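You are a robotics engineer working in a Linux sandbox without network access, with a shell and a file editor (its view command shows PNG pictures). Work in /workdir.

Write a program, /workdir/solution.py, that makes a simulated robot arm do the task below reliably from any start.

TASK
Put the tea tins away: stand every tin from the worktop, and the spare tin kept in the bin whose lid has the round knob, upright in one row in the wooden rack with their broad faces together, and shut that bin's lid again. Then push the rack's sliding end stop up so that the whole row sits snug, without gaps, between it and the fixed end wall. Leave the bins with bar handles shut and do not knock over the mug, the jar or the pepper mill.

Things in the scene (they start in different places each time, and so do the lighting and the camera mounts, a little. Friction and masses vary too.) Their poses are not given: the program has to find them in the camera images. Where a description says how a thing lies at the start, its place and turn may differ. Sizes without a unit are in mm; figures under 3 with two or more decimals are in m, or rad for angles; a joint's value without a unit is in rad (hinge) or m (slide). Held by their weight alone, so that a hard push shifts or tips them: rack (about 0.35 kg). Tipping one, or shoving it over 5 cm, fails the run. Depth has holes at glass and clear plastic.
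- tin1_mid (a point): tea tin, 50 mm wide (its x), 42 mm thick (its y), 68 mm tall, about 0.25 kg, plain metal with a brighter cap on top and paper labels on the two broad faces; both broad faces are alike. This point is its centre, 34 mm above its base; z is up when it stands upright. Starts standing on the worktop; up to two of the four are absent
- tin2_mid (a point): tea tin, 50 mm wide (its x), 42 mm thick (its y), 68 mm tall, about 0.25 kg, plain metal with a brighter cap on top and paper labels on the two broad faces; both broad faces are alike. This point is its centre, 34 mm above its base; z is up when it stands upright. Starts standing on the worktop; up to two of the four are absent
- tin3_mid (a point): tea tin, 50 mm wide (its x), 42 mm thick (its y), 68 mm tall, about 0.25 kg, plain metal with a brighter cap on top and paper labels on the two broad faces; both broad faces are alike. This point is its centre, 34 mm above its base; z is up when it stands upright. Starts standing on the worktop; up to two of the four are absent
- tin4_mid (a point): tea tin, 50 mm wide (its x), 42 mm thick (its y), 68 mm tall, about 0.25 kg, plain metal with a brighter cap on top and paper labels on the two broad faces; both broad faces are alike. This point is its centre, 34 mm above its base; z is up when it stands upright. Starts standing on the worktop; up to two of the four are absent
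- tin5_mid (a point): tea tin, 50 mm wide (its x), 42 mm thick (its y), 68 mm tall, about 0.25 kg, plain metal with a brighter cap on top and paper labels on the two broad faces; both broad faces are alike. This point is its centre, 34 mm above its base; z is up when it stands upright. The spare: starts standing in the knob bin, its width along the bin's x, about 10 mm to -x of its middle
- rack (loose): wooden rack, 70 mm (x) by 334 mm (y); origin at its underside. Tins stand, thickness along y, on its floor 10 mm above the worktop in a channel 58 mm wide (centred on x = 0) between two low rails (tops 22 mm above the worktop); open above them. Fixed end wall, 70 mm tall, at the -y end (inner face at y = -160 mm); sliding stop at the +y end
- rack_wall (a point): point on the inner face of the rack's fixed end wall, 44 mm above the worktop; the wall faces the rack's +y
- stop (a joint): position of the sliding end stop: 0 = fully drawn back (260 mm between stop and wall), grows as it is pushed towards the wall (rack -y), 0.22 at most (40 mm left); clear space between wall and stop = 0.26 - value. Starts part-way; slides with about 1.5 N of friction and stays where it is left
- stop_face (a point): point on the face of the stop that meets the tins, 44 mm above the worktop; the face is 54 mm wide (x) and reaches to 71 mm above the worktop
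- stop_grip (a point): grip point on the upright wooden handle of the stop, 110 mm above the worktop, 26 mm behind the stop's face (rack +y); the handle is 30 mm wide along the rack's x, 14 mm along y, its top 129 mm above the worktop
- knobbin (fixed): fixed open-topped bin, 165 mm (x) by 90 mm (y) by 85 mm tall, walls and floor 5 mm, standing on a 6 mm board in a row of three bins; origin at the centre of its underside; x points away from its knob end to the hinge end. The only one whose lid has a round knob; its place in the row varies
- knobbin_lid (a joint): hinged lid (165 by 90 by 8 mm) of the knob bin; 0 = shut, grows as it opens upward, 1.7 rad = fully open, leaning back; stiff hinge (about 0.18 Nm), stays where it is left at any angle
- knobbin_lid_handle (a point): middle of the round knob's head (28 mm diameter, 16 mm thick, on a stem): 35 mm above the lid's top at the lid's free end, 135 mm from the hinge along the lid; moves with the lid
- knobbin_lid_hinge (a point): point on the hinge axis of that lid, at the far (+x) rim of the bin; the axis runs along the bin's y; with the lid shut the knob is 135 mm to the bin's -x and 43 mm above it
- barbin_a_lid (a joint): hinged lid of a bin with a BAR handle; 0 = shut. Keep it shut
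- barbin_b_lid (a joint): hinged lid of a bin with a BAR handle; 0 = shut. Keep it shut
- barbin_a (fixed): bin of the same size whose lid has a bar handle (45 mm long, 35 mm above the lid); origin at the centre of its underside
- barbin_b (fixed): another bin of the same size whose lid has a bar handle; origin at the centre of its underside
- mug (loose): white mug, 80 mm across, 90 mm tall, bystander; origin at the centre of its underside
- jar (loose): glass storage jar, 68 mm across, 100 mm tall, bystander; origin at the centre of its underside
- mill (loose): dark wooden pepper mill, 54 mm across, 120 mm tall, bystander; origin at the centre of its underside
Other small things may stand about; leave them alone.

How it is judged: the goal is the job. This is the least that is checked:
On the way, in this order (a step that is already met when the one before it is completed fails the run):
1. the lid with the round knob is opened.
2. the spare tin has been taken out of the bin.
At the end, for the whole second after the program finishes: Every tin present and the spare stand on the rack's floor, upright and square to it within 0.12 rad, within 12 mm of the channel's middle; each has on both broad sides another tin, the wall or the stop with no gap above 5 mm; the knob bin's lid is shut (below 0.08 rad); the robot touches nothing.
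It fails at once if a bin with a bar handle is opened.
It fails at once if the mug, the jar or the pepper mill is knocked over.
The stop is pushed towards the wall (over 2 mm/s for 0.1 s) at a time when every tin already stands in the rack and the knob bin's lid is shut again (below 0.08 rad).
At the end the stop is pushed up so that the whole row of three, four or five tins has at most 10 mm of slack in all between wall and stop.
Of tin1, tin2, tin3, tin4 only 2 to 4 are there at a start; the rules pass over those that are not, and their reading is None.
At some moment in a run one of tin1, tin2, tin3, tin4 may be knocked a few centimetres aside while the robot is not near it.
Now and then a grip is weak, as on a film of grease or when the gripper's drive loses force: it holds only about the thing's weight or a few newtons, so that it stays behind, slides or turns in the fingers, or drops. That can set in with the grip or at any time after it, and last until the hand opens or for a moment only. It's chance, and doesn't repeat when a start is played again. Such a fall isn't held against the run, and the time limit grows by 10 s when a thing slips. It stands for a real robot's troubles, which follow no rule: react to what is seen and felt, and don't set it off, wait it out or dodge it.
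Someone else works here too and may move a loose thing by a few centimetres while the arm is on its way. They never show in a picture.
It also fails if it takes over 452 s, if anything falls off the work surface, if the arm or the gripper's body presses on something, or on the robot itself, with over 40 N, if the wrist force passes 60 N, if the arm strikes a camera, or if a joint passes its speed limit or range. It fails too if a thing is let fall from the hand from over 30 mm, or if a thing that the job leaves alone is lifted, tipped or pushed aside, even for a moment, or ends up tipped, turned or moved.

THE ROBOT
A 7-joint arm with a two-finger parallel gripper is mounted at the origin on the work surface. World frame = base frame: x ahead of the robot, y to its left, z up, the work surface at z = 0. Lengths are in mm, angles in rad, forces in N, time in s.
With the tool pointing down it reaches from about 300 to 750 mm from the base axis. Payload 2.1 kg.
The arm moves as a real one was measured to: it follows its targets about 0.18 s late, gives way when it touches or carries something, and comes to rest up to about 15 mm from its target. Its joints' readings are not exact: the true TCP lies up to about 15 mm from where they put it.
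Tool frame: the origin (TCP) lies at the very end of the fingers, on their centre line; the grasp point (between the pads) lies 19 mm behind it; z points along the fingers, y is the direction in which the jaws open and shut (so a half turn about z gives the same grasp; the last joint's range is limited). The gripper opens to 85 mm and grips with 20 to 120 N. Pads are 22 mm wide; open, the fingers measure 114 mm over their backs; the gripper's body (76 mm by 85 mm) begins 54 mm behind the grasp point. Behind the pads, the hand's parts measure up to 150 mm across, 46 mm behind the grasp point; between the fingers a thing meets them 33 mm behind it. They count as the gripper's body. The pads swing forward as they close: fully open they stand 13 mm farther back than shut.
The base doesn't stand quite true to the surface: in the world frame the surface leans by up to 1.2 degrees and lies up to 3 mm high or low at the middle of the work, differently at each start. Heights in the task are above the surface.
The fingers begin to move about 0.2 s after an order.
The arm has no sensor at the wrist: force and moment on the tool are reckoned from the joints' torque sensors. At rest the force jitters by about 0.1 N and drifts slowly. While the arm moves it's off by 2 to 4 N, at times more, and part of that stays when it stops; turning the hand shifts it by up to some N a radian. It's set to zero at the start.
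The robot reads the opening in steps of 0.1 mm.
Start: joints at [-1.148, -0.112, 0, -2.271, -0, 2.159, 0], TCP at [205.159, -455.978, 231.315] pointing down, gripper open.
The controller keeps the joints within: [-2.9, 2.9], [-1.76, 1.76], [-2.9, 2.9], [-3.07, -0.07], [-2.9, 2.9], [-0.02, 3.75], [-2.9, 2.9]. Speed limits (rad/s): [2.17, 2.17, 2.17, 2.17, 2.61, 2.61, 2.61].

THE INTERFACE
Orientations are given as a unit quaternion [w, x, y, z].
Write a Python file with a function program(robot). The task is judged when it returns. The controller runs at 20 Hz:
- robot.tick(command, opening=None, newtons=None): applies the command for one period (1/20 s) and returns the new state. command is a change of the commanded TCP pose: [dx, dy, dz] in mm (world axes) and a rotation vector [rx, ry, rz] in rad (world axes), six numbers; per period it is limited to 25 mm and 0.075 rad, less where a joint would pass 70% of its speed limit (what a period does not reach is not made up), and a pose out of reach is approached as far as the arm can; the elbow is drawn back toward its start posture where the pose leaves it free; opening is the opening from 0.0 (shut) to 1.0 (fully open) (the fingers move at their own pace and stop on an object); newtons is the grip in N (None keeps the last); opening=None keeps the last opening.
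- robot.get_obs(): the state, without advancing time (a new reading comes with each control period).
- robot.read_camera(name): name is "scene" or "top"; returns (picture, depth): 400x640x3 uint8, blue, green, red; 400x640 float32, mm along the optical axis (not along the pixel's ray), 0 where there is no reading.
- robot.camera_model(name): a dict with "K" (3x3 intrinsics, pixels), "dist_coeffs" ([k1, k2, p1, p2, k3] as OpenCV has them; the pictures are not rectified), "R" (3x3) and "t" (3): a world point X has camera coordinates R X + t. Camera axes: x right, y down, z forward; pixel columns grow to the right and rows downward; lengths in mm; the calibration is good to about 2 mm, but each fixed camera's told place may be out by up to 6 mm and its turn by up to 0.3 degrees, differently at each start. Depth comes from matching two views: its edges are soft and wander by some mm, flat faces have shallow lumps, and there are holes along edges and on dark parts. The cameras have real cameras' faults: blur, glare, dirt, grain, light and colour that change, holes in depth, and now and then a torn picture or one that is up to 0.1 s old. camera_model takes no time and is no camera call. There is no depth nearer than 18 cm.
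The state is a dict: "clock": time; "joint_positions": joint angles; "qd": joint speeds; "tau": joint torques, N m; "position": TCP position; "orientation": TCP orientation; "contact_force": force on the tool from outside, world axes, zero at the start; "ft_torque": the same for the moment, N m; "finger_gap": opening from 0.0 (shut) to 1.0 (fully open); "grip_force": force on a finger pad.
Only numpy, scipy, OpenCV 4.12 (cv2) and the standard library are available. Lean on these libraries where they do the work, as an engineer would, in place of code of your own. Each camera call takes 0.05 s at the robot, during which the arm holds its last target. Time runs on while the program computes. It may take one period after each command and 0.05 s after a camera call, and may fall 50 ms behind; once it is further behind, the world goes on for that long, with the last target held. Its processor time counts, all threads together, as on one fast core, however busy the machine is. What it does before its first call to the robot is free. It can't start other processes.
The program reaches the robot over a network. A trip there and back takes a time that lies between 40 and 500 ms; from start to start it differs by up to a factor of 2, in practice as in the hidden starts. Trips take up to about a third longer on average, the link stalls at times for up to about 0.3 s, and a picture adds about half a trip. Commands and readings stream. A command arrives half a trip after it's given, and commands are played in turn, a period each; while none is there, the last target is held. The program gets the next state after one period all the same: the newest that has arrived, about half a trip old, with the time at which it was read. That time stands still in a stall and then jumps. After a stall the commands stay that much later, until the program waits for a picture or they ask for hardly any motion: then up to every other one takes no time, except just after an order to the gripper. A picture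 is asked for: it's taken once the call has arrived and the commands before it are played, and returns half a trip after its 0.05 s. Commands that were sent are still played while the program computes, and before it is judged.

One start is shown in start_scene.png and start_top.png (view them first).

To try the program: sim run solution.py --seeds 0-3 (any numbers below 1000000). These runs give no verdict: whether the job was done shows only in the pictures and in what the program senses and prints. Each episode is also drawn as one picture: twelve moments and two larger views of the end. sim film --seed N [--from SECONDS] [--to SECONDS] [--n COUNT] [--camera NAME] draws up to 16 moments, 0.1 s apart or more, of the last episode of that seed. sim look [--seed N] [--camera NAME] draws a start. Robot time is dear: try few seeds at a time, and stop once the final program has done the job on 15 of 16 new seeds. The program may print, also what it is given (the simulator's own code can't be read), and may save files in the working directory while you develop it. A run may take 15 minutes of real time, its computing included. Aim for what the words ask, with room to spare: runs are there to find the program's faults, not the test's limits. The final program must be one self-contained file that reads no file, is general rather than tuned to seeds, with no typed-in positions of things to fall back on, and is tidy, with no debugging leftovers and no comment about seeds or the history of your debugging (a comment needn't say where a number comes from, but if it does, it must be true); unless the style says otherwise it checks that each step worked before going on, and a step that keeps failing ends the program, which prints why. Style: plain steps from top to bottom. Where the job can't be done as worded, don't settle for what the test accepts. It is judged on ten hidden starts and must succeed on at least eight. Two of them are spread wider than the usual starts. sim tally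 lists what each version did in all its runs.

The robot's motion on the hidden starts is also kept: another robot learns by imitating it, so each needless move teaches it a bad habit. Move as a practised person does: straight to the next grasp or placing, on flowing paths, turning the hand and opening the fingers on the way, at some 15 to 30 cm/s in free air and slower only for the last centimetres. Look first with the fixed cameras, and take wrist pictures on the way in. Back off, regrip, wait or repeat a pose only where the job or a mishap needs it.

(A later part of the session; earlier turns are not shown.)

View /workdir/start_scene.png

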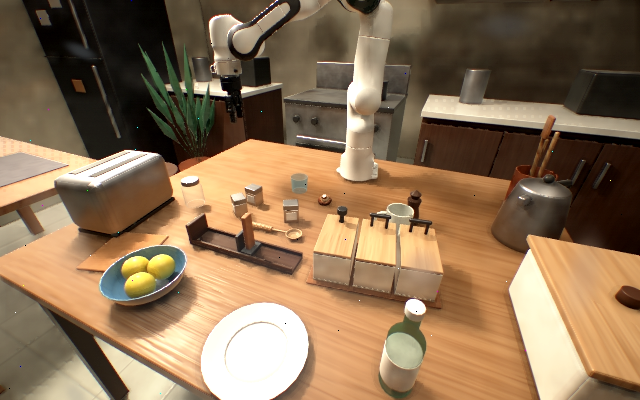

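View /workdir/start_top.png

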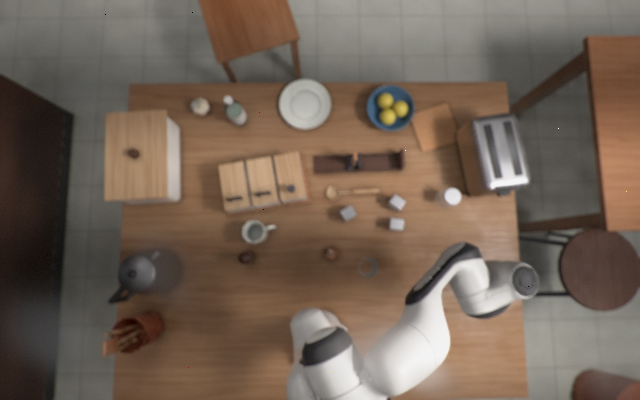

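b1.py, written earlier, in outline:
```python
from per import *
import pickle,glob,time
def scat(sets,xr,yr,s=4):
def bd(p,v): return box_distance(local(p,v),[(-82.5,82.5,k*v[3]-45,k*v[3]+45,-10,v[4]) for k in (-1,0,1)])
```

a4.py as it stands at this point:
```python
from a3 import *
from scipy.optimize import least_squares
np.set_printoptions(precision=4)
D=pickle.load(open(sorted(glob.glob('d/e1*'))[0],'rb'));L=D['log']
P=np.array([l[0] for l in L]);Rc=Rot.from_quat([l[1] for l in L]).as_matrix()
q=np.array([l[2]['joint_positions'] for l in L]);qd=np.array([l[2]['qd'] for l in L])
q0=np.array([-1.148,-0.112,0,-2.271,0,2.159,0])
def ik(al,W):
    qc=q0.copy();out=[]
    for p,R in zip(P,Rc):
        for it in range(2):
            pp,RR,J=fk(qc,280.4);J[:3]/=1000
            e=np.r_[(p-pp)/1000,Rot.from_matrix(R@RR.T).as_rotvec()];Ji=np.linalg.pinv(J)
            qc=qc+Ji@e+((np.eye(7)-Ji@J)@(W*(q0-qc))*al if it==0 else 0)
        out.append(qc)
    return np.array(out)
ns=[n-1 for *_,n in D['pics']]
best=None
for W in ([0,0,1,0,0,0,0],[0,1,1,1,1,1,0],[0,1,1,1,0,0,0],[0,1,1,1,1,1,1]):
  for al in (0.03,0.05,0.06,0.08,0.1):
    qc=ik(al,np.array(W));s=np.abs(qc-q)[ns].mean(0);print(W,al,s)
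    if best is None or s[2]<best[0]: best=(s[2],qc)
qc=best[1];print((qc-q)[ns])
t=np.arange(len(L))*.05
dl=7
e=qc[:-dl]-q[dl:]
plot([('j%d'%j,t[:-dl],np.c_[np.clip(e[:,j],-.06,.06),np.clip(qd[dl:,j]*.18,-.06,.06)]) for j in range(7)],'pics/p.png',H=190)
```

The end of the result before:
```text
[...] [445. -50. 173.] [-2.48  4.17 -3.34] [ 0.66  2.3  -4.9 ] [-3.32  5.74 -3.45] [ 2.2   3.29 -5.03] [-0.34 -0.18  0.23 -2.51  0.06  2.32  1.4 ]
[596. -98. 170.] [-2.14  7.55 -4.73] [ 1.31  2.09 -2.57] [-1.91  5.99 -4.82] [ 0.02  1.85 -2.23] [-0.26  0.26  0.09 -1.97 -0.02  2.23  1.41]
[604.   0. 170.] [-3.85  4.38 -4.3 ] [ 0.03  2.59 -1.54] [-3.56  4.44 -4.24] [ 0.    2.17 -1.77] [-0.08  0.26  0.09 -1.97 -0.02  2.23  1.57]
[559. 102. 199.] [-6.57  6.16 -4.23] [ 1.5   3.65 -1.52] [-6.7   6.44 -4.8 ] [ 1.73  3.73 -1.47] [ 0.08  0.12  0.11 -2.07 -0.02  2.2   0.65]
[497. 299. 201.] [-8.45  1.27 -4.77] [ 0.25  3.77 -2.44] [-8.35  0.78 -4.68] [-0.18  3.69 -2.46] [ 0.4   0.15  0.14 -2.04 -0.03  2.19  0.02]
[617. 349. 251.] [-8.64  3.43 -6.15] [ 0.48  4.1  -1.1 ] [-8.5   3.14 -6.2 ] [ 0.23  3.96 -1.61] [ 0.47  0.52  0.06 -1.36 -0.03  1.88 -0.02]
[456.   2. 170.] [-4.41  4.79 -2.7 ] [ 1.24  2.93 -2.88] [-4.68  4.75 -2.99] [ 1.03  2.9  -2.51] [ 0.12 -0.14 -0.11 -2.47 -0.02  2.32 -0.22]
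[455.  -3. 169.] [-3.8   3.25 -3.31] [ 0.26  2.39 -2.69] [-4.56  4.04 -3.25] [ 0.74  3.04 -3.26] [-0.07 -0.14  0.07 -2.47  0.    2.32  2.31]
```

```bash
cd /workdir; cat > p1.py <<'E'
"""Stand the tea tins and the spare from the knob bin in the rack, shut the bin, push the stop up.

Lengths are in mm. Everything is placed in the worktop frame: the scene camera's idea of the world,
levelled so that the worktop is z = 0. The hand is measured in that same camera before each grasp
and placing, so the errors of the joints and of the camera mount cancel.
A thing's pose is (x, y, yaw, ...); the hand's is (x, y, z, jaw yaw, lean about x, lean about y).
"""
import cv2
import numpy as np
from scipy import ndimage
from scipy.optimize import least_squares
from scipy.spatial.transform import Rotation

cv2.setNumThreads(1)

WIDE, THICK, TALL = 50.0, 42.0, 68.0            # a tin
TIN_WEIGHT = 2.45
WALL_Y, RACK_FLOOR = -160.0, 10.0               # in the rack's frame
HANDLE_FRONT, HANDLE_BACK = 19.0, 33.0          # behind the stop's face
BIN_PITCH, BIN_FLOOR = 100.0, 11.0
HINGE = np.array([82.5, 0.0, 91.0])             # in a bin's frame
KNOB = np.array([-135.0, 0.0, 43.0])            # from the hinge, lid shut
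LID_OPEN = 1.6
FULL_GAP = 85.0
UP = np.array([0.0, 0.0, 1.0])

CELL = 3.0                                      # the height map's grid
MAP_LOW, MAP_HIGH = np.array([120.0, -660.0]), np.array([870.0, 660.0])
MAP_SHAPE = tuple(((MAP_HIGH - MAP_LOW) / CELL).astype(int))


class Failure(Exception):
    """A step that cannot be got to work."""


# ---------------------------------------------------------------- geometry

def turn(vector):
    return cv2.Rodrigues(np.array(vector, float))[0]


def to_local(points, pose):
    return (np.asarray(points, float) - [pose[0], pose[1], 0]) @ turn(pose[2] * UP)


def to_world(points, pose):
    return np.asarray(points, float) @ turn(pose[2] * UP).T + [pose[0], pose[1], 0]


def around(points, centre, radius):
    return points[np.hypot(points[:, 0] - centre[0], points[:, 1] - centre[1]) < radius]


def wrap(angle, period=2 * np.pi):
    return (angle + period / 2) % period - period / 2


def hand_axes(pose):
    c, s = np.cos(pose[3]), np.sin(pose[3])
    return turn([pose[4], pose[5], 0]) @ np.array([[-s, c, 0], [c, s, 0], [0, 0, -1]])


def box_distance(points, boxes):
    """Distance to the nearest of the boxes (x0, x1, y0, y1, z0, z1); negative inside."""
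    boxes = np.asarray(boxes, float)
    x, y, z = (np.maximum(boxes[:, 2 * k, None] - points[:, k], points[:, k] - boxes[:, 2 * k + 1, None])
               for k in range(3))
    outside = np.sqrt(np.maximum(x, 0) ** 2 + np.maximum(y, 0) ** 2 + np.maximum(z, 0) ** 2)
    return (outside + np.minimum(np.maximum(np.maximum(x, y), z), 0)).min(0)


def face_distance(points, boxes, eye):
    """Distance to the nearest of those faces of the boxes that are turned towards the eye."""
    faces = []
    for box in boxes:
        for k in range(3):
            low, high = box[2 * k:2 * k + 2]
            if not low <= eye[k] <= high:
                side = low if eye[k] < low else high
                faces.append((*box[:2 * k], side, side, *box[2 * k + 2:]))
    return box_distance(points, faces)


def fit(distance, points, start, spread, gates=(12, 5)):
    """Parameters near `start` that lay a model on the points; `spread` is how far each may be out."""
    start, spread = np.array(start, float), np.array(spread, float)
    step = np.zeros(len(start))
    for gate in gates:
        near = points[np.abs(distance(points, start + step * spread)) < gate]
        near = near[::len(near) // 700 + 1]
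        if len(near) < 15:
            break
        step = least_squares(lambda v: np.r_[distance(near, start + (v - 1) * spread), 2 * (v - 1)], step + 1,
                             loss="cauchy", f_scale=gate / 3, max_nfev=8, xtol=5e-3, ftol=2e-3).x - 1
    return start + step * spread


# ---------------------------------------------------------------- models of the things

def tin_distance(points, tin, eye, base=0.0):
    box = (-WIDE / 2, WIDE / 2, -THICK / 2, THICK / 2, base, base + TALL)
    return face_distance(to_local(points, tin), [box], to_local(eye, tin))


def rack_distance(points, rack, eye):
    """A rack's pose is (x, y, yaw, clear space between wall and stop)."""
    face = WALL_Y + rack[3]
    boxes = [(-35, 35, -170, 160, 0, RACK_FLOOR), (-35, -29, -170, 160, 0, 22), (29, 35, -170, 160, 0, 22),
             (-35, 35, -170, WALL_Y, 0, 70), (-27, 27, face, face + 10, 10, 71), (-27, 27, face, face + 46, 10, 23),
             (-15, 15, face + HANDLE_FRONT, face + HANDLE_BACK, 23, 129)]
    return face_distance(to_local(points, rack), boxes, to_local(eye, rack))


def bins_distance(points, row, eye):
    boxes = [(-82.5, 82.5, y - 45, y + 45, 6, 99) for y in (-BIN_PITCH, 0, BIN_PITCH)]
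    return face_distance(to_local(points, row), boxes, to_local(eye, row))


def on_lid(points, angle, knob_bin):
    """Where points of the shut lid, given from its hinge, lie when it is open by `angle`."""
    return to_world(np.asarray(points, float) @ turn([0, angle, 0]).T + HINGE, knob_bin)


def hand_distance(points, gap):
    """Distance of points in the tool frame to the wrist, the gripper's body and its finger linkages."""
    x, y, z = np.abs(points[:, 0]), np.abs(points[:, 1]), points[:, 2]

    def both(u, v):
        return np.hypot(np.maximum(u, 0), np.maximum(v, 0)) + np.minimum(np.maximum(u, v), 0)

    def link(a, b, radius, half_width):
        dy, dz = b[0] - a[0], b[1] - a[1]
        t = np.clip(((y - a[0]) * dy + (z - a[1]) * dz) / (dy * dy + dz * dz), 0, 1)
        return both(np.hypot(y - a[0] - t * dy, z - a[1] - t * dz) - radius, x - half_width)

    swing = np.arcsin((gap / 2 - 5.5) / 57.5)
    finger = (13.2 + 57.5 * np.sin(swing), -101.6 + 57.5 * np.cos(swing))
    knuckle = (30.6 + 31.7 * np.cos(0.58 - swing), -107.6 + 31.7 * np.sin(0.58 - swing))
    heel = (finger[0] + 18, finger[1] - 6.5)
    radial = np.hypot(x, y)
    return np.min([both(radial - 44, z + 178), both(radial - 37.6, np.abs(z + 151) - 23),
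                   both(x - 12, both(y - 37, np.abs(z + 110) - 32)),
                   link((30.6, -107.6), knuckle, 4, 6.6), link(knuckle, heel, 5.6, 13),
                   link((13.2, -101.6), finger, 5.2, 19.3), link(finger, heel, 5.9, 9.5),
                   link((gap / 2 + 6.2, finger[1] + 8), (gap / 2 + 6.2, finger[1] + 38), 6.2, 11)], 0)


# ---------------------------------------------------------------- seeing

class Camera:
    def __init__(self, robot, name):
        model = robot.camera_model(name)
        self.name, self.K = name, np.array(model["K"])
        self.R = np.array(model["R"]).T
        self.eye = -self.R @ model["t"]
        pixels = np.dstack(np.meshgrid(np.arange(640.0), np.arange(400.0))).reshape(-1, 1, 2)
        flat = cv2.undistortPoints(pixels, self.K, np.array(model["dist_coeffs"])).reshape(400, 640, 2)
        self.rays = np.dstack([flat, np.ones((400, 640))]).astype(np.float32)

    def cloud(self, depth, edge=22.0):
        """Points over the work area, without those at a depth step of more than `edge`."""
        kernel = np.ones((3, 3), np.uint8)
        step = cv2.dilate(depth, kernel) - cv2.erode(np.where(depth > 0, depth, np.float32(1e5)), kernel)
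        good = (depth > 0) & (depth < 1600) & (step < edge)
        points = (self.rays[good] * depth[good][:, None]) @ self.R.T + self.eye
        x, y, z = points.T
        return points[(x > MAP_LOW[0]) & (x < MAP_HIGH[0]) & (y > MAP_LOW[1]) & (y < MAP_HIGH[1]) & (z > -40)]

    def level(self, depth):
        """Turn the camera's frame so that the worktop is z = 0; returns that turn and lift."""
        points = self.cloud(depth)[::5]
        points = points[(np.abs(points[:, 2]) < 30) & (points[:, 0] < 720) & (np.abs(points[:, 1]) < 450)]
        terms = np.c_[points[:, :2], np.ones(len(points))]
        plane = np.array([0, 0, np.median(points[:, 2])])
        for band in (15, 8, 5, 4, 3):
            near = np.abs(terms @ plane - points[:, 2]) < band
            plane = np.linalg.lstsq(terms[near], points[near, 2], rcond=None)[0]
        R, t = turn([-plane[1], plane[0], 0]), -plane[2] * UP
        self.R, self.eye = R @ self.R, R @ self.eye + t
        return R, t

    def sees_past(self, points, depth):
        """Which of the points the picture shows to be empty air."""
        seen = (points - self.eye) @ self.R @ self.K.T
        u, v = np.rint(seen[:, :2] / seen[:, 2:]).astype(int).clip(0, (639, 399)).T
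        return cv2.erode(depth, np.ones((3, 3), np.uint8))[v, u] > seen[:, 2] + 15


def cell_of(xy):
    index = ((xy[..., :2] - MAP_LOW) / CELL).astype(int).clip(0, np.subtract(MAP_SHAPE, 1))
    return index[..., 0], index[..., 1]


def place_of(cells):
    return (np.asarray(cells) + 0.5) * CELL + MAP_LOW


def height_map(points):
    heights = np.zeros(MAP_SHAPE, np.float32)
    np.maximum.at(heights, cell_of(points), points[:, 2].astype(np.float32))
    return cv2.morphologyEx(heights, cv2.MORPH_CLOSE, np.ones((3, 3), np.uint8))


def blobs(mask):
    labels, _ = ndimage.label(mask, np.ones((3, 3)))
    return [place_of(np.argwhere(labels[box] == k + 1) + [box[0].start, box[1].start])
            for k, box in enumerate(ndimage.find_objects(labels))]


def spot_bins(heights):
    """Rough pose of the row of bins from the outline of its lids; x points away from the robot."""
    mask = cv2.morphologyEx(((heights > 80) & (heights < 155)).astype(np.uint8), cv2.MORPH_OPEN, np.ones((5, 5), np.uint8))
    parts = [part for part in blobs(mask) if len(part) > 1100]
    joined = np.zeros(MAP_SHAPE, np.uint8)
    for part in parts:
        joined[cell_of(part)] = 1
    for blob in blobs(cv2.morphologyEx(joined, cv2.MORPH_CLOSE, np.ones((9, 9), np.uint8))):
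        centre, size, angle = cv2.minAreaRect(blob.astype(np.float32))
        if abs(min(size) - 165) < 20 and abs(max(size) - 290) < 25:
            yaw = np.radians(angle) + (np.pi / 2 if size[0] > size[1] else 0)
            outward = np.arctan2(centre[1], centre[0])
            row = np.r_[centre, outward + wrap(yaw - outward, np.pi)]
            low, high = np.percentile(to_local(np.c_[blob, blob[:, :1]], row), (3, 97), axis=0)
            return np.r_[to_world((low + high) / 2, row)[:2], row[2]]
    return None


def spot_knob_bin(points, row):
    """Pose of the bin whose handle is a knob: a bar reaches further to the sides."""
    points = to_local(points, row)
    points = points[(points[:, 2] > 118) & (points[:, 2] < 150) & (np.abs(points[:, 0] + 52) < 22)]
    widths = {}
    for y in (-BIN_PITCH, 0, BIN_PITCH):
        across = points[np.abs(points[:, 1] - y) < 40, 1]
        if len(across) > 10:
            widths[y] = across.std()
    if len(widths) < 3 or sorted(widths.values())[0] > 0.8 * sorted(widths.values())[1]:
        return None
    return np.r_[to_world([0, min(widths, key=widths.get), 0], row)[:2], row[2]]


def spot_rack(heights):
    """Rough pose of the rack: try every turn and stop position about each thing as tall as the stop's handle."""
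    yaws, spaces = (grid.ravel() for grid in np.meshgrid(np.arange(-np.pi, np.pi, 0.04), np.arange(40, 261, 5.0)))
    across, along = np.c_[np.cos(yaws), np.sin(yaws)], np.c_[-np.sin(yaws), np.cos(yaws)]
    probes = [(x, y, 6, 135) for x in (-25, 28) for y in range(-140, 151, 48)]
    probes += [(x, y, -9, 7) for x in (-48, 48) for y in range(-140, 151, 48)]
    probes += [(x, -165, 40, 80) for x in range(-27, 28, 9)]
    probes += [(x, y, -9, 7) for x in (-20, 20) for y in (-187, 175)] + [(x, 150, 6, 30) for x in (-15, 0, 15)]
    best, rack = 0.7 * len(probes), None
    for blob in blobs((heights > 100) & (heights < 140)):
        if 12 < len(blob) < 150 and np.hypot(*blob.mean(0)) < 800:
            centres = blob.mean(0) - along * (WALL_Y + spaces + (HANDLE_FRONT + HANDLE_BACK) / 2)[:, None]
            score = np.zeros(len(yaws))
            for x, y, low, high in probes:
                found = heights[cell_of(centres + x * across + y * along)]
                score += (found > low) & (found < high)
            k = score.argmax()
            if score[k] > best:
                best, rack = score[k], np.r_[centres[k], yaws[k], spaces[k]]
    return rack


def spot_flat_tops(heights, level):
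    """Middles of the tin-sized patches at this height."""
    cover = ndimage.gaussian_filter((np.abs(heights - level) < 6).astype(np.float32), 3.5)
    return list(place_of(np.argwhere((cover == ndimage.maximum_filter(cover, 15)) & (cover > 0.42))))
E
cat > c1.py <<'E'
from p1 import *
import pickle,glob,time
from b1 import scat
np.set_printoptions(precision=2,suppress=True,linewidth=220)
class Rb:
    def __init__(s,D): s.D=D
    def camera_model(s,n): return s.D[n+'_m']
A=[];B=[];ims=[]
for f in sorted(glob.glob('d/g_*'))+sorted(glob.glob('d/e1*')):
    D=pickle.load(open(f,'rb'));S=Camera(Rb(D),'scene');T=Camera(Rb(D),'top')
    t0=time.process_time();ds,dt=D['scene'][0][1],D['top'][0][1]
    S.level(ds);T.level(dt);s=S.cloud(ds);t=T.cloud(dt,1e5);s=s[s[:,2]>4];t=t[t[:,2]>4]
    b0=spot_bins(height_map(t));b=fit(lambda p,v:bins_distance(p,v,S.eye),around(s,b0,190),b0,[10,10,.03],(25,10,5))
    T.eye[:2]+=b[:2]-b0[:2];t=T.cloud(dt,1e5);t=t[t[:,2]>4];H=height_map(t)
    kb=spot_knob_bin(np.vstack([s,t]),b)
    r0=spot_rack(H);r=fit(lambda p,v:rack_distance(p,v,S.eye),around(s,r0,200),r0,[10,10,.05,10],(20,8,5))
    r1=spot_rack(height_map(s))
    kp=to_local(s,kb);kp=kp[(kp[:,2]>120)&(kp[:,2]<150)&(abs(kp[:,1])<30)&(abs(kp[:,0]+52)<30)]
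    print('%.2f'%(time.process_time()-t0),b,(b[2]-b0[2]).round(3),to_local(np.r_[kb[:2],0],b)[1].round(),kp.mean(0),r,r-r0,None if r1 is None else r-r1,(abs(rack_distance(around(s,r,200),r,S.eye))<3).sum())
    st=spot_flat_tops(height_map(s),68)
    for c in spot_flat_tops(H,68):
        p=around(s,c,45);p=p[p[:,2]>8];res=[]
        for a in np.arange(4)*np.pi/4:
            v=fit(lambda p,v:tin_distance(p,v,S.eye),p,[*c,a],[10,10,.5]);res.append((np.minimum(tin_distance(p,v,S.eye),4).__pow__(2).mean(),v))
        c0,v=min(res,key=lambda x:x[0]);w=fit(lambda p,v:tin_distance(p,v,S.eye),p,v+[0,0,np.pi/2],[10,10,.2]);c1=(np.minimum(tin_distance(p,w,S.eye),4)**2).mean()
        q=to_local(around(t,c,40),v);q=q[q[:,2]>50];cells=np.argwhere(H>50);cc=place_of(cells);cc=around(cc,c,38);cl=to_local(np.c_[cc,cc[:,0]],v)
        mid=q[np.hypot(q[:,0],q[:,1])<16]
        print('     ',v,v[:2]-c,len(p),'cost %.2f %.2f'%(c0,c1),'top',cl[:,:2].std(0),'%.2f'%(cl[:,0].std()-cl[:,1].std()),'dyaw %.2f'%wrap(w[2]-v[2],np.pi/2), 'sc',min(np.hypot(*(x-v[:2])) for x in st).round())
        if c0<4: A.append(to_local(p,v));B.append(q)
A=np.vstack(A);B=np.vstack(B)
cv2.imwrite('pics/p.png',np.hstack([scat([(A[:,[0,2]],(0,0,255))],(-40,40),(0,80),7),scat([(A[:,[1,2]],(0,0,255))],(-40,40),(0,80),7),scat([(B[:,:2],(255,100,0)),(A[:,:2],(0,0,255))],(-40,40),(-40,40),7)]))
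E
python3 c1.py
```

View /workdir/pics/p.png

```text
0.72 [524.28 277.49   0.57] -0.002 -100.0 [-44.56  -3.85 136.64] [ 652.5  -107.63    0.11  188.63] [-0.26 -4.95 -0.03  3.63] [-4.82 -7.37  0.01  3.63] 3179
      [ 336.73 -283.61    1.77] [ 2.23 -6.11] 200 cost 3.01 3.02 top [14.71 11.27] 3.44 dyaw -0.01 sc 13.0
      [ 367.56 -411.69    1.71] [ 6.06 -5.19] 212 cost 2.10 2.10 top [11.61 12.53] -0.93 dyaw -0.00 sc 15.0
      [437.6  -12.22   0.93] [4.1  1.28] 329 cost 1.30 1.38 top [11.67 12.08] -0.41 dyaw 0.00 sc 12.0
      [ 457.73 -188.52    1.39] [ 3.23 -4.02] 319 cost 1.70 1.70 top [11.58 13.11] -1.53 dyaw 0.00 sc 13.0
      [ 795.69 -257.86    1.63] [ 5.19 -1.36] 816 cost 9.43 9.83 top [15.4  14.39] 1.01 dyaw -0.05 sc 11.0
      [ 819.95 -304.28    0.92] [ 5.45 -2.78] 475 cost 9.09 9.09 top [13.78 18.1 ] -4.32 dyaw 0.00 sc 18.0
      [ 848.64 -248.57    1.68] [-19.86   1.93] 464 cost 7.46 7.51 top [14.39 10.5 ] 3.89 dyaw 0.08 sc 22.0
0.64 [503.52 302.71   0.82] 0.014 100.0 [-46.65  -5.26 138.73] [604.68 -90.69   0.02 210.22] [ 2.73  3.93  0.   -4.78] [-3.02 -3.96  0.    0.22] 2470
      [ 360.93 -258.55    2.77] [-0.57  0.95] 142 cost 1.51 1.51 top [10.07 13.11] -3.04 dyaw 0.02 sc 13.0
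      [ 439.74 -187.58    0.35] [ 0.24 -3.08] 231 cost 1.60 1.62 top [13.37 11.71] 1.66 dyaw -0.00 sc 13.0
      [ 455.43 -269.01    1.73] [ 0.93 -3.51] 280 cost 1.89 1.96 top [14.26 11.44] 2.81 dyaw 0.00 sc 10.0
      [469.36 -80.83   1.5 ] [ 5.86 -4.33] 224 cost 2.24 2.31 top [14.02 12.45] 1.57 dyaw -0.00 sc 8.0
      [ 804.06 -274.54    1.94] [1.56 8.96] 561 cost 11.52 11.90 top [20.62 14.8 ] 5.82 dyaw -0.00 sc 8.0
      [ 847.75 -249.13    1.63] [-20.75  -1.63] 368 cost 7.42 7.43 top [13.5  10.31] 3.18 dyaw 0.02 sc 22.0
0.65 [530.27 292.57   0.83] -0.011 0.0 [-47.74  -3.52 138.67] [632.93 -57.76  -0.11 138.96] [-6.91 -3.86  0.03  3.96] [-5.07 -2.96 -0.01 -1.04] 2916
      [505.58  28.09   2.14] [ 0.08 -0.41] 351 cost 1.14 1.15 top [12.98 10.95] 2.03 dyaw -0.00 sc 9.0
      [ 521.11 -309.98    2.66] [-2.39 -2.48] 262 cost 1.87 1.88 top [14.78 11.47] 3.31 dyaw -0.00 sc 10.0
      [ 789.82 -265.58    1.66] [-3.68 -0.08] 722 cost 10.39 10.72 top [17.13 18.95] -1.83 dyaw -0.07 sc 11.0
      [ 841.49 -253.34    0.67] [2.99 0.16] 809 cost 11.03 11.32 top [17.49 13.28] 4.21 dyaw 0.18 sc 27.0
0.61 [554.9  244.99   0.3 ] 0.002 0.0 [-45.82   0.2  136.7 ] [ 601.37 -227.62   -0.1   160.54] [ 2.61  6.32  0.   -4.46] [-4.6  -6.04  0.    0.54] 1936
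      [418.26 -78.31   1.46] [ 5.76 -1.81] 283 cost 1.33 1.33 top [11.57 13.51] -1.94 dyaw 0.01 sc 10.0
      [ 442.98 -264.2     0.3 ] [0.48 1.3 ] 262 cost 2.18 2.22 top [13.25 12.55] 0.70 dyaw -0.00 sc 12.0
      [ 789.23 -255.52    1.67] [ 7.73 -2.02] 627 cost 10.36 10.50 top [14.9  15.02] -0.12 dyaw -0.06 sc 11.0
      [ 848.06 -248.13    1.71] [-8.44 -0.63] 480 cost 8.37 8.41 top [12.04 13.59] -1.55 dyaw 0.03 sc 21.0
0.65 [506.03 279.06   0.51] -0.016 -100.0 [-44.07  -2.53 137.54] [662.74 -79.33   0.07 148.06] [ 0.02  7.55  0.01 -6.94] [-2.09 -2.32 -0.03  3.06] 3025
      [ 362.58 -369.6     1.67] [ 1.08 -2.1 ] 216 cost 2.70 2.77 top [14.9  11.42] 3.48 dyaw 0.00 sc 14.0
      [ 467.41 -215.51    2.04] [ 0.91 -4.01] 252 cost 2.18 2.19 top [13.3  11.19] 2.11 dyaw -0.00 sc 11.0
      [528.43 -74.39   0.15] [ 1.93 -0.89] 355 cost 1.09 1.11 top [12.64 11.26] 1.38 dyaw 0.00 sc 8.0
      [ 790.07 -258.42    1.58] [8.57 1.08] 527 cost 8.61 9.09 top [15.51 14.76] 0.75 dyaw -0.08 sc 9.0
      [ 847.25 -252.04    1.63] [8.75 4.46] 834 cost 11.78 11.78 top [16.01 16.95] -0.94 dyaw 0.06 sc 24.0
0.67 [538.25 270.73   0.33] 0.016 -100.0 [-45.55   1.57 138.75] [ 579.42 -123.79   -0.03  122.15] [-1.11  3.91 -0.05 -2.85] [-7.87 -2.14 -0.01 -2.85] 2290
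      [ 291.27 -309.24   -0.39] [-7.23 -4.74] 960 cost 13.60 13.60 top [14.29 14.51] -0.22 dyaw -0.00 sc 15.0
      [ 429.82 -269.21    2.42] [-0.68  2.29] 190 cost 2.56 2.56 top [14.59 10.86] 3.73 dyaw 0.00 sc 12.0
      [445.46 -78.44   1.43] [-0.04  1.06] 301 cost 1.57 1.58 top [13.67 10.93] 2.75 dyaw -0.00 sc 12.0
      [452.44  33.83   0.53] [-2.06  5.33] 289 cost 1.63 1.63 top [12.87 11.22] 1.65 dyaw 0.00 sc 11.0
      [ 809.85 -276.      2.02] [-1.65  7.5 ] 603 cost 11.58 11.98 top [20.57 15.1 ] 5.47 dyaw -0.07 sc 27.0
      [ 854.87 -250.      1.98] [-13.63  -8.5 ] 375 cost 7.34 7.36 top [13.39 10.56] 2.83 dyaw 0.03 sc 20.0
0.70 [563.39 232.95  -0.06] 0.005 0.0 [-43.87   2.72 137.24] [ 580.06 -171.44    0.07  133.64] [-2.29  8.06  0.05 -6.36] [-5.74 -6.86  0.01  3.64] 2108
      [ 410.64 -314.23   -0.45] [-1.86 -0.73] 154 cost 3.43 3.50 top [12.98 11.68] 1.30 dyaw -0.00 sc 13.0
      [427.17  36.99   2.2 ] [-3.33  2.49] 250 cost 1.90 1.90 top [14.31 10.83] 3.47 dyaw -0.00 sc 10.0
      [ 438.87 -405.61    1.24] [ 2.37 -8.11] 212 cost 2.33 2.33 top [12.38 13.77] -1.39 dyaw 0.00 sc 20.0
      [ 828.96 -305.2     1.51] [ 2.46 -6.7 ] 473 cost 10.50 10.91 top [17.9  15.57] 2.33 dyaw -0.33 sc 19.0
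      [ 848.06 -249.48    0.35] [-20.44  -1.98] 349 cost 7.36 7.38 top [10.68 12.16] -1.48 dyaw 0.05 sc 23.0
0.66 [539.17 261.05   0.3 ] 0.002 -100.0 [-43.95   0.19 136.59] [ 624.19 -140.25   -0.07  189.09] [-2.8  -1.38 -0.01 -0.91] [-1.54 -3.35  0.03 -0.91] 2741
      [ 304.27 -338.73    1.64] [-6.23  1.77] 696 cost 11.90 11.90 top [14.29 14.26] 0.03 dyaw 0.00 sc 14.0
      [451.47  -8.     1.7 ] [-3.03 -0.5 ] 336 cost 1.79 1.79 top [13.82 11.99] 1.83 dyaw 0.00 sc 11.0
      [ 514.63 -175.2     0.8 ] [0.13 0.3 ] 88 cost 0.95 0.95 top [12.45 11.55] 0.90 dyaw 0.00 sc 12.0
      [ 789.37 -256.18    1.66] [ 7.87 -5.68] 772 cost 9.77 9.97 top [13.46 14.24] -0.78 dyaw -0.01 sc 9.0
      [ 813.77 -301.41    0.88] [ 2.27 -8.91] 468 cost 9.63 9.84 top [14.19 19.74] -5.55 dyaw -0.01 sc 18.0
      [ 847.98 -247.66    1.72] [-20.52   5.84] 490 cost 7.21 7.20 top [13.24 10.8 ] 2.44 dyaw 0.05 sc 21.0
0.60 [543.22 278.45   0.1 ] 0.005 100.0 [-45.41  -4.16 137.37] [ 653.62 -110.65   -0.08  169.32] [-0.03 -2.87  0.02 -0.68] [-2.04 -3.91 -0.02 -0.68] 2837
      [ 384.42 -288.61    0.9 ] [-1.08 -2.11] 169 cost 4.39 4.39 top [13.8  11.13] 2.67 dyaw 0.00 sc 15.0
      [ 446.89 -168.45    1.72] [ 1.39 -1.95] 237 cost 1.86 1.88 top [13.51 11.24] 2.27 dyaw -0.00 sc 11.0
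      [468.38 -22.33  -0.24] [ 1.88 -2.83] 348 cost 1.14 1.17 top [13.37 10.79] 2.59 dyaw -0.00 sc 8.0
      [ 540.97 -124.51   -0.74] [2.47 2.99] 257 cost 1.42 1.42 top [11.03 12.92] -1.89 dyaw -0.00 sc 7.0
      [ 794.2  -257.39    1.64] [ 6.7  -0.89] 682 cost 9.63 9.88 top [15.2  14.57] 0.63 dyaw -0.09 sc 10.0
      [ 822.73 -301.96    1.69] [11.23  2.54] 413 cost 9.46 9.47 top [16.01 13.79] 2.22 dyaw -0.23 sc 19.0
      [ 848.42 -248.02    1.71] [-20.08  -0.52] 394 cost 7.27 7.28 top [13.6  10.84] 2.76 dyaw 0.07 sc 22.0
0.63 [473.66 332.23   0.68] 0.017 0.0 [-46.14  -6.85 137.26] [580.4   -5.92  -0.08 185.04] [-0.31  5.98  0.02 -4.96] [-4.78 -4.09 -0.02  0.04] 2607
      [ 382.21 -196.32   -0.02] [-0.29  0.18] 132 cost 1.68 1.68 top [13.41 11.36] 2.05 dyaw -0.00 sc 14.0
      [420.68 -64.56   1.44] [ 2.18 -3.06] 308 cost 1.81 1.86 top [13.21 11.02] 2.19 dyaw -0.00 sc 7.0
      [ 424.04 -269.78    0.36] [-0.46 -1.28] 197 cost 2.24 2.25 top [13.31 13.07] 0.23 dyaw -0.01 sc 14.0
      [ 460.66 -143.34    1.74] [ 0.16 -6.84] 290 cost 1.79 1.85 top [13.68 11.38] 2.30 dyaw 0.00 sc 7.0
      [490.9  407.36   2.23] [12.4   9.86] 1170 cost 12.92 12.91 top [19.18 18.62] 0.56 dyaw 0.04 sc 473.0
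      [ 793.13 -260.03    1.67] [ 2.63 -6.53] 619 cost 9.39 9.83 top [14.3  16.78] -2.48 dyaw -0.09 sc 7.0
      [ 824.12 -307.91    1.53] [ 6.62 -3.41] 417 cost 10.11 10.27 top [17.17 14.56] 2.61 dyaw -0.10 sc 18.0
      [ 847.   -250.02    1.58] [-21.5    0.48] 364 cost 7.23 7.23 top [12.6  10.59] 2.01 dyaw 0.10 sc 23.0
0.54 [530.1  265.16   0.42] -0.001 0.0 [-45.14  -3.09 139.29] [ 601.33 -221.1    -0.11  206.55] [ 2.78  0.67  0.03 -3.45] [-5.09 -2.21 -0.01 -3.45] 2066
      [ 339.86 -297.18    1.92] [-0.64 -7.68] 186 cost 3.12 3.13 top [13.29 10.68] 2.61 dyaw -0.01 sc 14.0
      [412.77  57.48   2.59] [0.27 1.98] 287 cost 2.40 2.60 top [11.81 10.22] 1.59 dyaw -0.00 sc 10.0
      [ 424.05 -282.51    2.61] [-3.45  0.99] 134 cost 2.62 2.62 top [12.34 12.6 ] -0.26 dyaw 0.01 sc 12.0
      [ 493.64 -199.01    2.37] [-2.86 -5.51] 282 cost 1.85 1.86 top [13.7  10.32] 3.38 dyaw 0.00 sc 10.0
      [ 793.14 -264.8     1.7 ] [5.64 3.7 ] 726 cost 10.08 10.55 top [17.88 14.39] 3.49 dyaw -0.07 sc 11.0
      [ 846.33 -254.96    0.77] [-1.17  7.54] 780 cost 11.00 11.38 top [15.94 13.4 ] 2.54 dyaw 0.11 sc 23.0
0.56 [561.66 211.98   0.59] -0.011 -100.0 [-43.97  -2.4  138.5 ] [ 620.05 -194.68   -0.06  211.95] [ 1.18  4.08  0.   -3.05] [-6.77 -4.43  0.    1.95] 2181
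      [ 430.19 -216.7     2.04] [-0.31 -2.2 ] 247 cost 2.00 2.05 top [13.57 10.89] 2.68 dyaw 0.00 sc 10.0
      [ 462.99 -107.07    1.46] [-0.51 -0.57] 308 cost 1.49 1.49 top [12.84 11.29] 1.55 dyaw -0.00 sc 9.0
      [ 789.59 -258.6     1.69] [ 8.09 -2.1 ] 673 cost 9.83 10.20 top [15.12 14.36] 0.76 dyaw -0.01 sc 11.0
      [ 844.12 -249.47    0.72] [-3.38  1.03] 689 cost 9.98 10.34 top [13.75 13.9 ] -0.15 dyaw 0.13 sc 25.0
0.61 [551.97 309.12   0.35] 0.009 100.0 [-45.43  -3.99 137.18] [642.26 -50.61   0.09 156.98] [ 2.36  3.14 -0.01 -3.02] [-4.72 -4.12 -0.01  1.98] 2920
      [ 408.27 -370.95    1.73] [-1.23 -6.45] 233 cost 2.13 2.13 top [13.88 10.42] 3.45 dyaw 0.00 sc 19.0
      [ 444.99 -221.89    2.71] [-3.51 -1.39] 258 cost 2.65 2.67 top [13.64 11.04] 2.59 dyaw 0.00 sc 10.0
      [ 458.29 -131.49    0.5 ] [ 0.79 -6.99] 240 cost 2.08 2.17 top [13.5  11.23] 2.27 dyaw 0.00 sc 9.0
      [511.12 -33.43   1.97] [ 2.62 -1.93] 329 cost 1.24 1.30 top [14.09 11.48] 2.61 dyaw 0.00 sc 10.0
      [ 793.37 -258.13    1.73] [-0.13  1.37] 693 cost 9.77 10.30 top [17.07 16.95] 0.11 dyaw -0.07 sc 11.0
      [ 823.96 -302.24    1.59] [ 9.46 -3.74] 446 cost 9.70 9.88 top [16.   15.93] 0.07 dyaw -0.15 sc 63.0
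      [ 843.78 -244.59    0.07] [-24.72  -3.09] 408 cost 7.55 7.65 top [10.4  13.74] -3.34 dyaw 0.19 sc 25.0
0.62 [524.47 297.85   0.79] -0.004 -100.0 [-44.94  -5.01 138.8 ] [ 606.53 -176.     -0.11  163.39] [-3.82 -2.77 -0.01  3.39] [-6.6  -5.86  0.03  3.39] 2371
      [ 400.65 -224.4     0.37] [-2.85 -3.9 ] 217 cost 1.97 2.02 top [13.46 12.57] 0.89 dyaw -0.00 sc 16.0
      [423.81 -87.25   2.16] [-0.69  1.25] 261 cost 1.89 1.89 top [12.72 10.97] 1.75 dyaw -0.00 sc 13.0
      [ 796.32 -270.59    1.94] [-3.18  9.91] 744 cost 11.04 11.22 top [20.45 15.07] 5.37 dyaw -0.23 sc 18.0
      [ 847.23 -251.85    1.65] [-3.27 -4.35] 670 cost 8.71 8.73 top [12.45 13.99] -1.54 dyaw 0.02 sc 22.0
0.58 [429.46 341.73   0.72] -0.01 100.0 [-47.2   -2.91 136.31] [680.4  -22.24  -0.04 157.15] [ 3.53  0.9   0.02 -2.85] [-2.29 -4.93 -0.02  2.15] 3438
      [438.02 -98.16   0.49] [-1.48 -3.66] 194 cost 1.96 2.01 top [11.04 12.87] -1.83 dyaw 0.02 sc 15.0
      [ 458.18 -341.31    1.76] [ 0.68 -0.81] 284 cost 1.89 2.24 top [13.77 10.4 ] 3.37 dyaw 0.00 sc 5.0
      [ 466.98 -206.93   -0.26] [ 0.48 -4.43] 293 cost 1.56 1.61 top [13.18 10.9 ] 2.28 dyaw 0.00 sc 14.0
      [544.14 -56.75   1.51] [ 8.64 -4.25] 358 cost 1.51 1.52 top [11.07 14.05] -2.98 dyaw -0.01 sc 8.0
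      [ 675.16 -188.07    0.74] [ 4.66 -3.57] 613 cost 11.85 11.93 top [14.71 13.86] 0.85 dyaw 0.06 sc 138.0
      [ 805.42 -272.73    2.04] [-0.08  7.77] 587 cost 11.51 12.07 top [21.13 15.21] 5.92 dyaw -0.07 sc 26.0
      [ 848.36 -247.86    1.66] [-20.14  -0.36] 386 cost 6.88 6.90 top [13.6  10.31] 3.29 dyaw 0.19 sc 21.0
0.61 [569.46 202.02   0.24] 0.011 -100.0 [-46.13   0.21 138.77] [ 592.81 -168.29   -0.03  199.6 ] [  0.16   8.32  -0.01 -10.4 ] [-7.26 -2.77 -0.01 -0.4 ] 2335
      [ 412.5 -433.5    0. ] [0. 0.] 1 cost 16.00 16.00 top [12.13 12.24] -0.11 dyaw 0.00 sc 345.0
      [414.93 -95.87   1.75] [-0.57 -4.37] 270 cost 1.81 1.87 top [13.89 11.52] 2.37 dyaw -0.00 sc 12.0
      [ 797.28 -261.16    1.86] [3.78 7.34] 765 cost 10.20 10.55 top [18.2  14.66] 3.54 dyaw -0.18 sc 14.0
      [ 855.22 -251.83    2.02] [-13.28  -1.33] 413 cost 7.73 7.73 top [13.44 11.05] 2.38 dyaw -0.00 sc 14.0
0.62 [448.72 368.85   0.71] -0.013 0.0 [-48.48  -6.31 137.51] [ 602.89 -230.01   -0.1   123.26] [-4.07  1.32 -0.   -1.74] [-3.91 -4.83 -0.    3.26] 2116
      [454.56 -81.97   1.6 ] [ 0.06 -2.47] 317 cost 1.70 1.75 top [13.48 12.85] 0.63 dyaw 0.00 sc 10.0
      [ 449.39 -207.18    0.28] [-8.11 -1.68] 263 cost 1.66 1.67 top [10.62 14.14] -3.52 dyaw -0.00 sc 15.0
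      [ 481.75 -299.51    0.83] [-2.75 -7.01] 233 cost 2.21 2.27 top [13.6  12.78] 0.82 dyaw -0.00 sc 11.0
      [ 793.83 -260.22    1.67] [-2.67 -0.72] 723 cost 10.07 10.50 top [16.02 16.92] -0.89 dyaw -0.11 sc 7.0
      [ 850.78 -249.47    1.94] [-17.72  -1.97] 418 cost 7.20 7.22 top [13.78 10.79] 2.99 dyaw -0.05 sc 19.0
0.65 [462.3  277.8    0.57] -0.011 -100.0 [-42.78  -1.32 136.73] [ 559.12 -159.87    0.    178.83] [ 0.17  4.3   0.02 -1.17] [-6.56 -3.47  0.02 -1.17] 1878
      [ 303.91 -315.23    0.16] [-3.59  1.27] 936 cost 13.99 14.00 top [16.79 13.52] 3.27 dyaw -0.00 sc 19.0
      [547.91  63.4    0.93] [0.41 1.9 ] 433 cost 1.64 1.64 top [14.32 11.27] 3.05 dyaw -0.00 sc 9.0
      [ 792.8  -262.13    1.65] [5.3  0.37] 681 cost 9.62 9.97 top [14.79 14.64] 0.14 dyaw -0.11 sc 9.0
      [ 847.91 -252.82    1.62] [-20.59   0.68] 410 cost 7.76 7.78 top [13.55 10.58] 2.97 dyaw 0.08 sc 21.0
0.57 [560.46 303.49   0.34] -0.011 0.0 [-43.61  -2.9  136.88] [605.56 -69.59  -0.11 189.35] [-0.98  3.74 -0.   -5.65] [-4.15 -5.44 -0.    4.35] 2546
      [ 305.42 -370.53    1.4 ] [-8.08 -3.03] 362 cost 9.15 9.15 top [13.17 14.47] -1.29 dyaw -0.00 sc 17.0
      [ 403.71 -142.6     2.46] [-2.79  8.9 ] 219 cost 2.42 2.44 top [10.93 12.81] -1.88 dyaw 0.01 sc 12.0
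      [451.74 -61.77   0.89] [ 0.24 -0.27] 278 cost 1.88 1.92 top [13.12 10.77] 2.36 dyaw 0.00 sc 9.0
      [488.08  71.68  -0.49] [0.58 4.18] 408 cost 1.15 1.15 top [11.47 13.41] -1.94 dyaw -0.00 sc 11.0
      [ 786.57 -253.01    0.04] [ 8.07 -5.51] 689 cost 10.11 10.17 top [14.07 13.83] 0.25 dyaw 0.06 sc 11.0
      [ 822.9  -302.62    1.55] [ 5.4  -1.12] 467 cost 10.01 10.80 top [15.15 14.3 ] 0.86 dyaw -0.37 sc 61.0
      [ 847.06 -246.16    1.63] [-21.44  -4.66] 439 cost 7.14 7.13 top [14.38 10.22] 4.16 dyaw 0.00 sc 22.0
0.64 [594.94 194.06   0.61] 0.002 100.0 [-45.09  -3.82 137.82] [ 505.03 -194.27   -0.1   157.62] [ 0.8   3.4  -0.   -7.38] [-7.72 -3.14 -0.   -2.38] 1794
      [ 307.3  -350.69    2.68] [-0.2  -1.19] 613 cost 11.89 11.89 top [16.75 12.63] 4.12 dyaw 0.00 sc 19.0
      [ 408.17 -101.4     1.02] [ 1.67 -0.9 ] 270 cost 1.69 1.78 top [12.6  12.28] 0.32 dyaw -0.00 sc 11.0
      [ 793.   -263.39    1.68] [8.5  8.11] 825 cost 10.70 10.85 top [18.64 14.15] 4.49 dyaw -0.10 sc 10.0
      [ 848.11 -251.43    1.68] [-20.39   2.07] 456 cost 6.78 6.78 top [13.66 10.68] 2.98 dyaw -0.01 sc 22.0
0.57 [483.89 321.58   0.26] -0.001 0.0 [-45.    -1.6  138.35] [641.81 -96.66  -0.1  159.85] [-0.02  1.3   0.   -0.15] [-4.87 -2.32  0.   -0.15] 2741
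      [ 297.28 -335.91   -0.22] [-1.22 -1.41] 693 cost 13.79 13.79 top [14.71 14.29] 0.43 dyaw -0.01 sc 17.0
      [ 403.59 -269.74    0.62] [  6.09 -13.24] 170 cost 3.09 3.24 top [12.98 11.8 ] 1.17 dyaw 0.02 sc 16.0
      [428.55 -60.    -0.46] [-1.95  1.5 ] 299 cost 1.91 1.92 top [11.7  12.38] -0.68 dyaw -0.01 sc 11.0
      [ 791.83 -258.9     1.66] [7.33 0.6 ] 697 cost 9.94 10.45 top [15.01 15.14] -0.13 dyaw -0.03 sc 12.0
      [ 844.45 -249.94    0.63] [ 2.95 -2.44] 775 cost 11.02 11.45 top [14.41 13.41] 1.00 dyaw 0.10 sc 27.0
0.62 [466.5  304.44   0.21] 0.004 100.0 [-45.52  -1.73 136.34] [ 620.79 -117.45   -0.05  214.19] [ 2.33  5.61  0.01 -0.81] [-5.2  -2.5   0.01 -0.81] 2488
      [ 388.85 -407.88    0.35] [ 6.35 -1.38] 182 cost 2.23 2.24 top [13.82 12.42] 1.40 dyaw -0.00 sc 14.0
      [ 482.25 -257.06    2.77] [ 3.75 -0.56] 294 cost 1.72 1.74 top [14.24 11.96] 2.29 dyaw 0.00 sc 11.0
      [478.58 -65.56   3.03] [0.08 1.94] 346 cost 1.14 1.16 top [14.14 10.95] 3.19 dyaw 0.00 sc 10.0
      [ 515.19 -153.59    0.51] [ 0.69 -2.09] 281 cost 2.27 2.32 top [11.48 13.55] -2.06 dyaw 0.00 sc 10.0
      [ 796.33 -260.16    1.69] [5.83 2.34] 715 cost 9.90 10.25 top [15.  15.2] -0.20 dyaw -0.08 sc 14.0
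      [ 852.1  -250.53    1.89] [-16.4    5.97] 448 cost 8.69 8.70 top [13.61 10.72] 2.89 dyaw 0.02 sc 19.0
```

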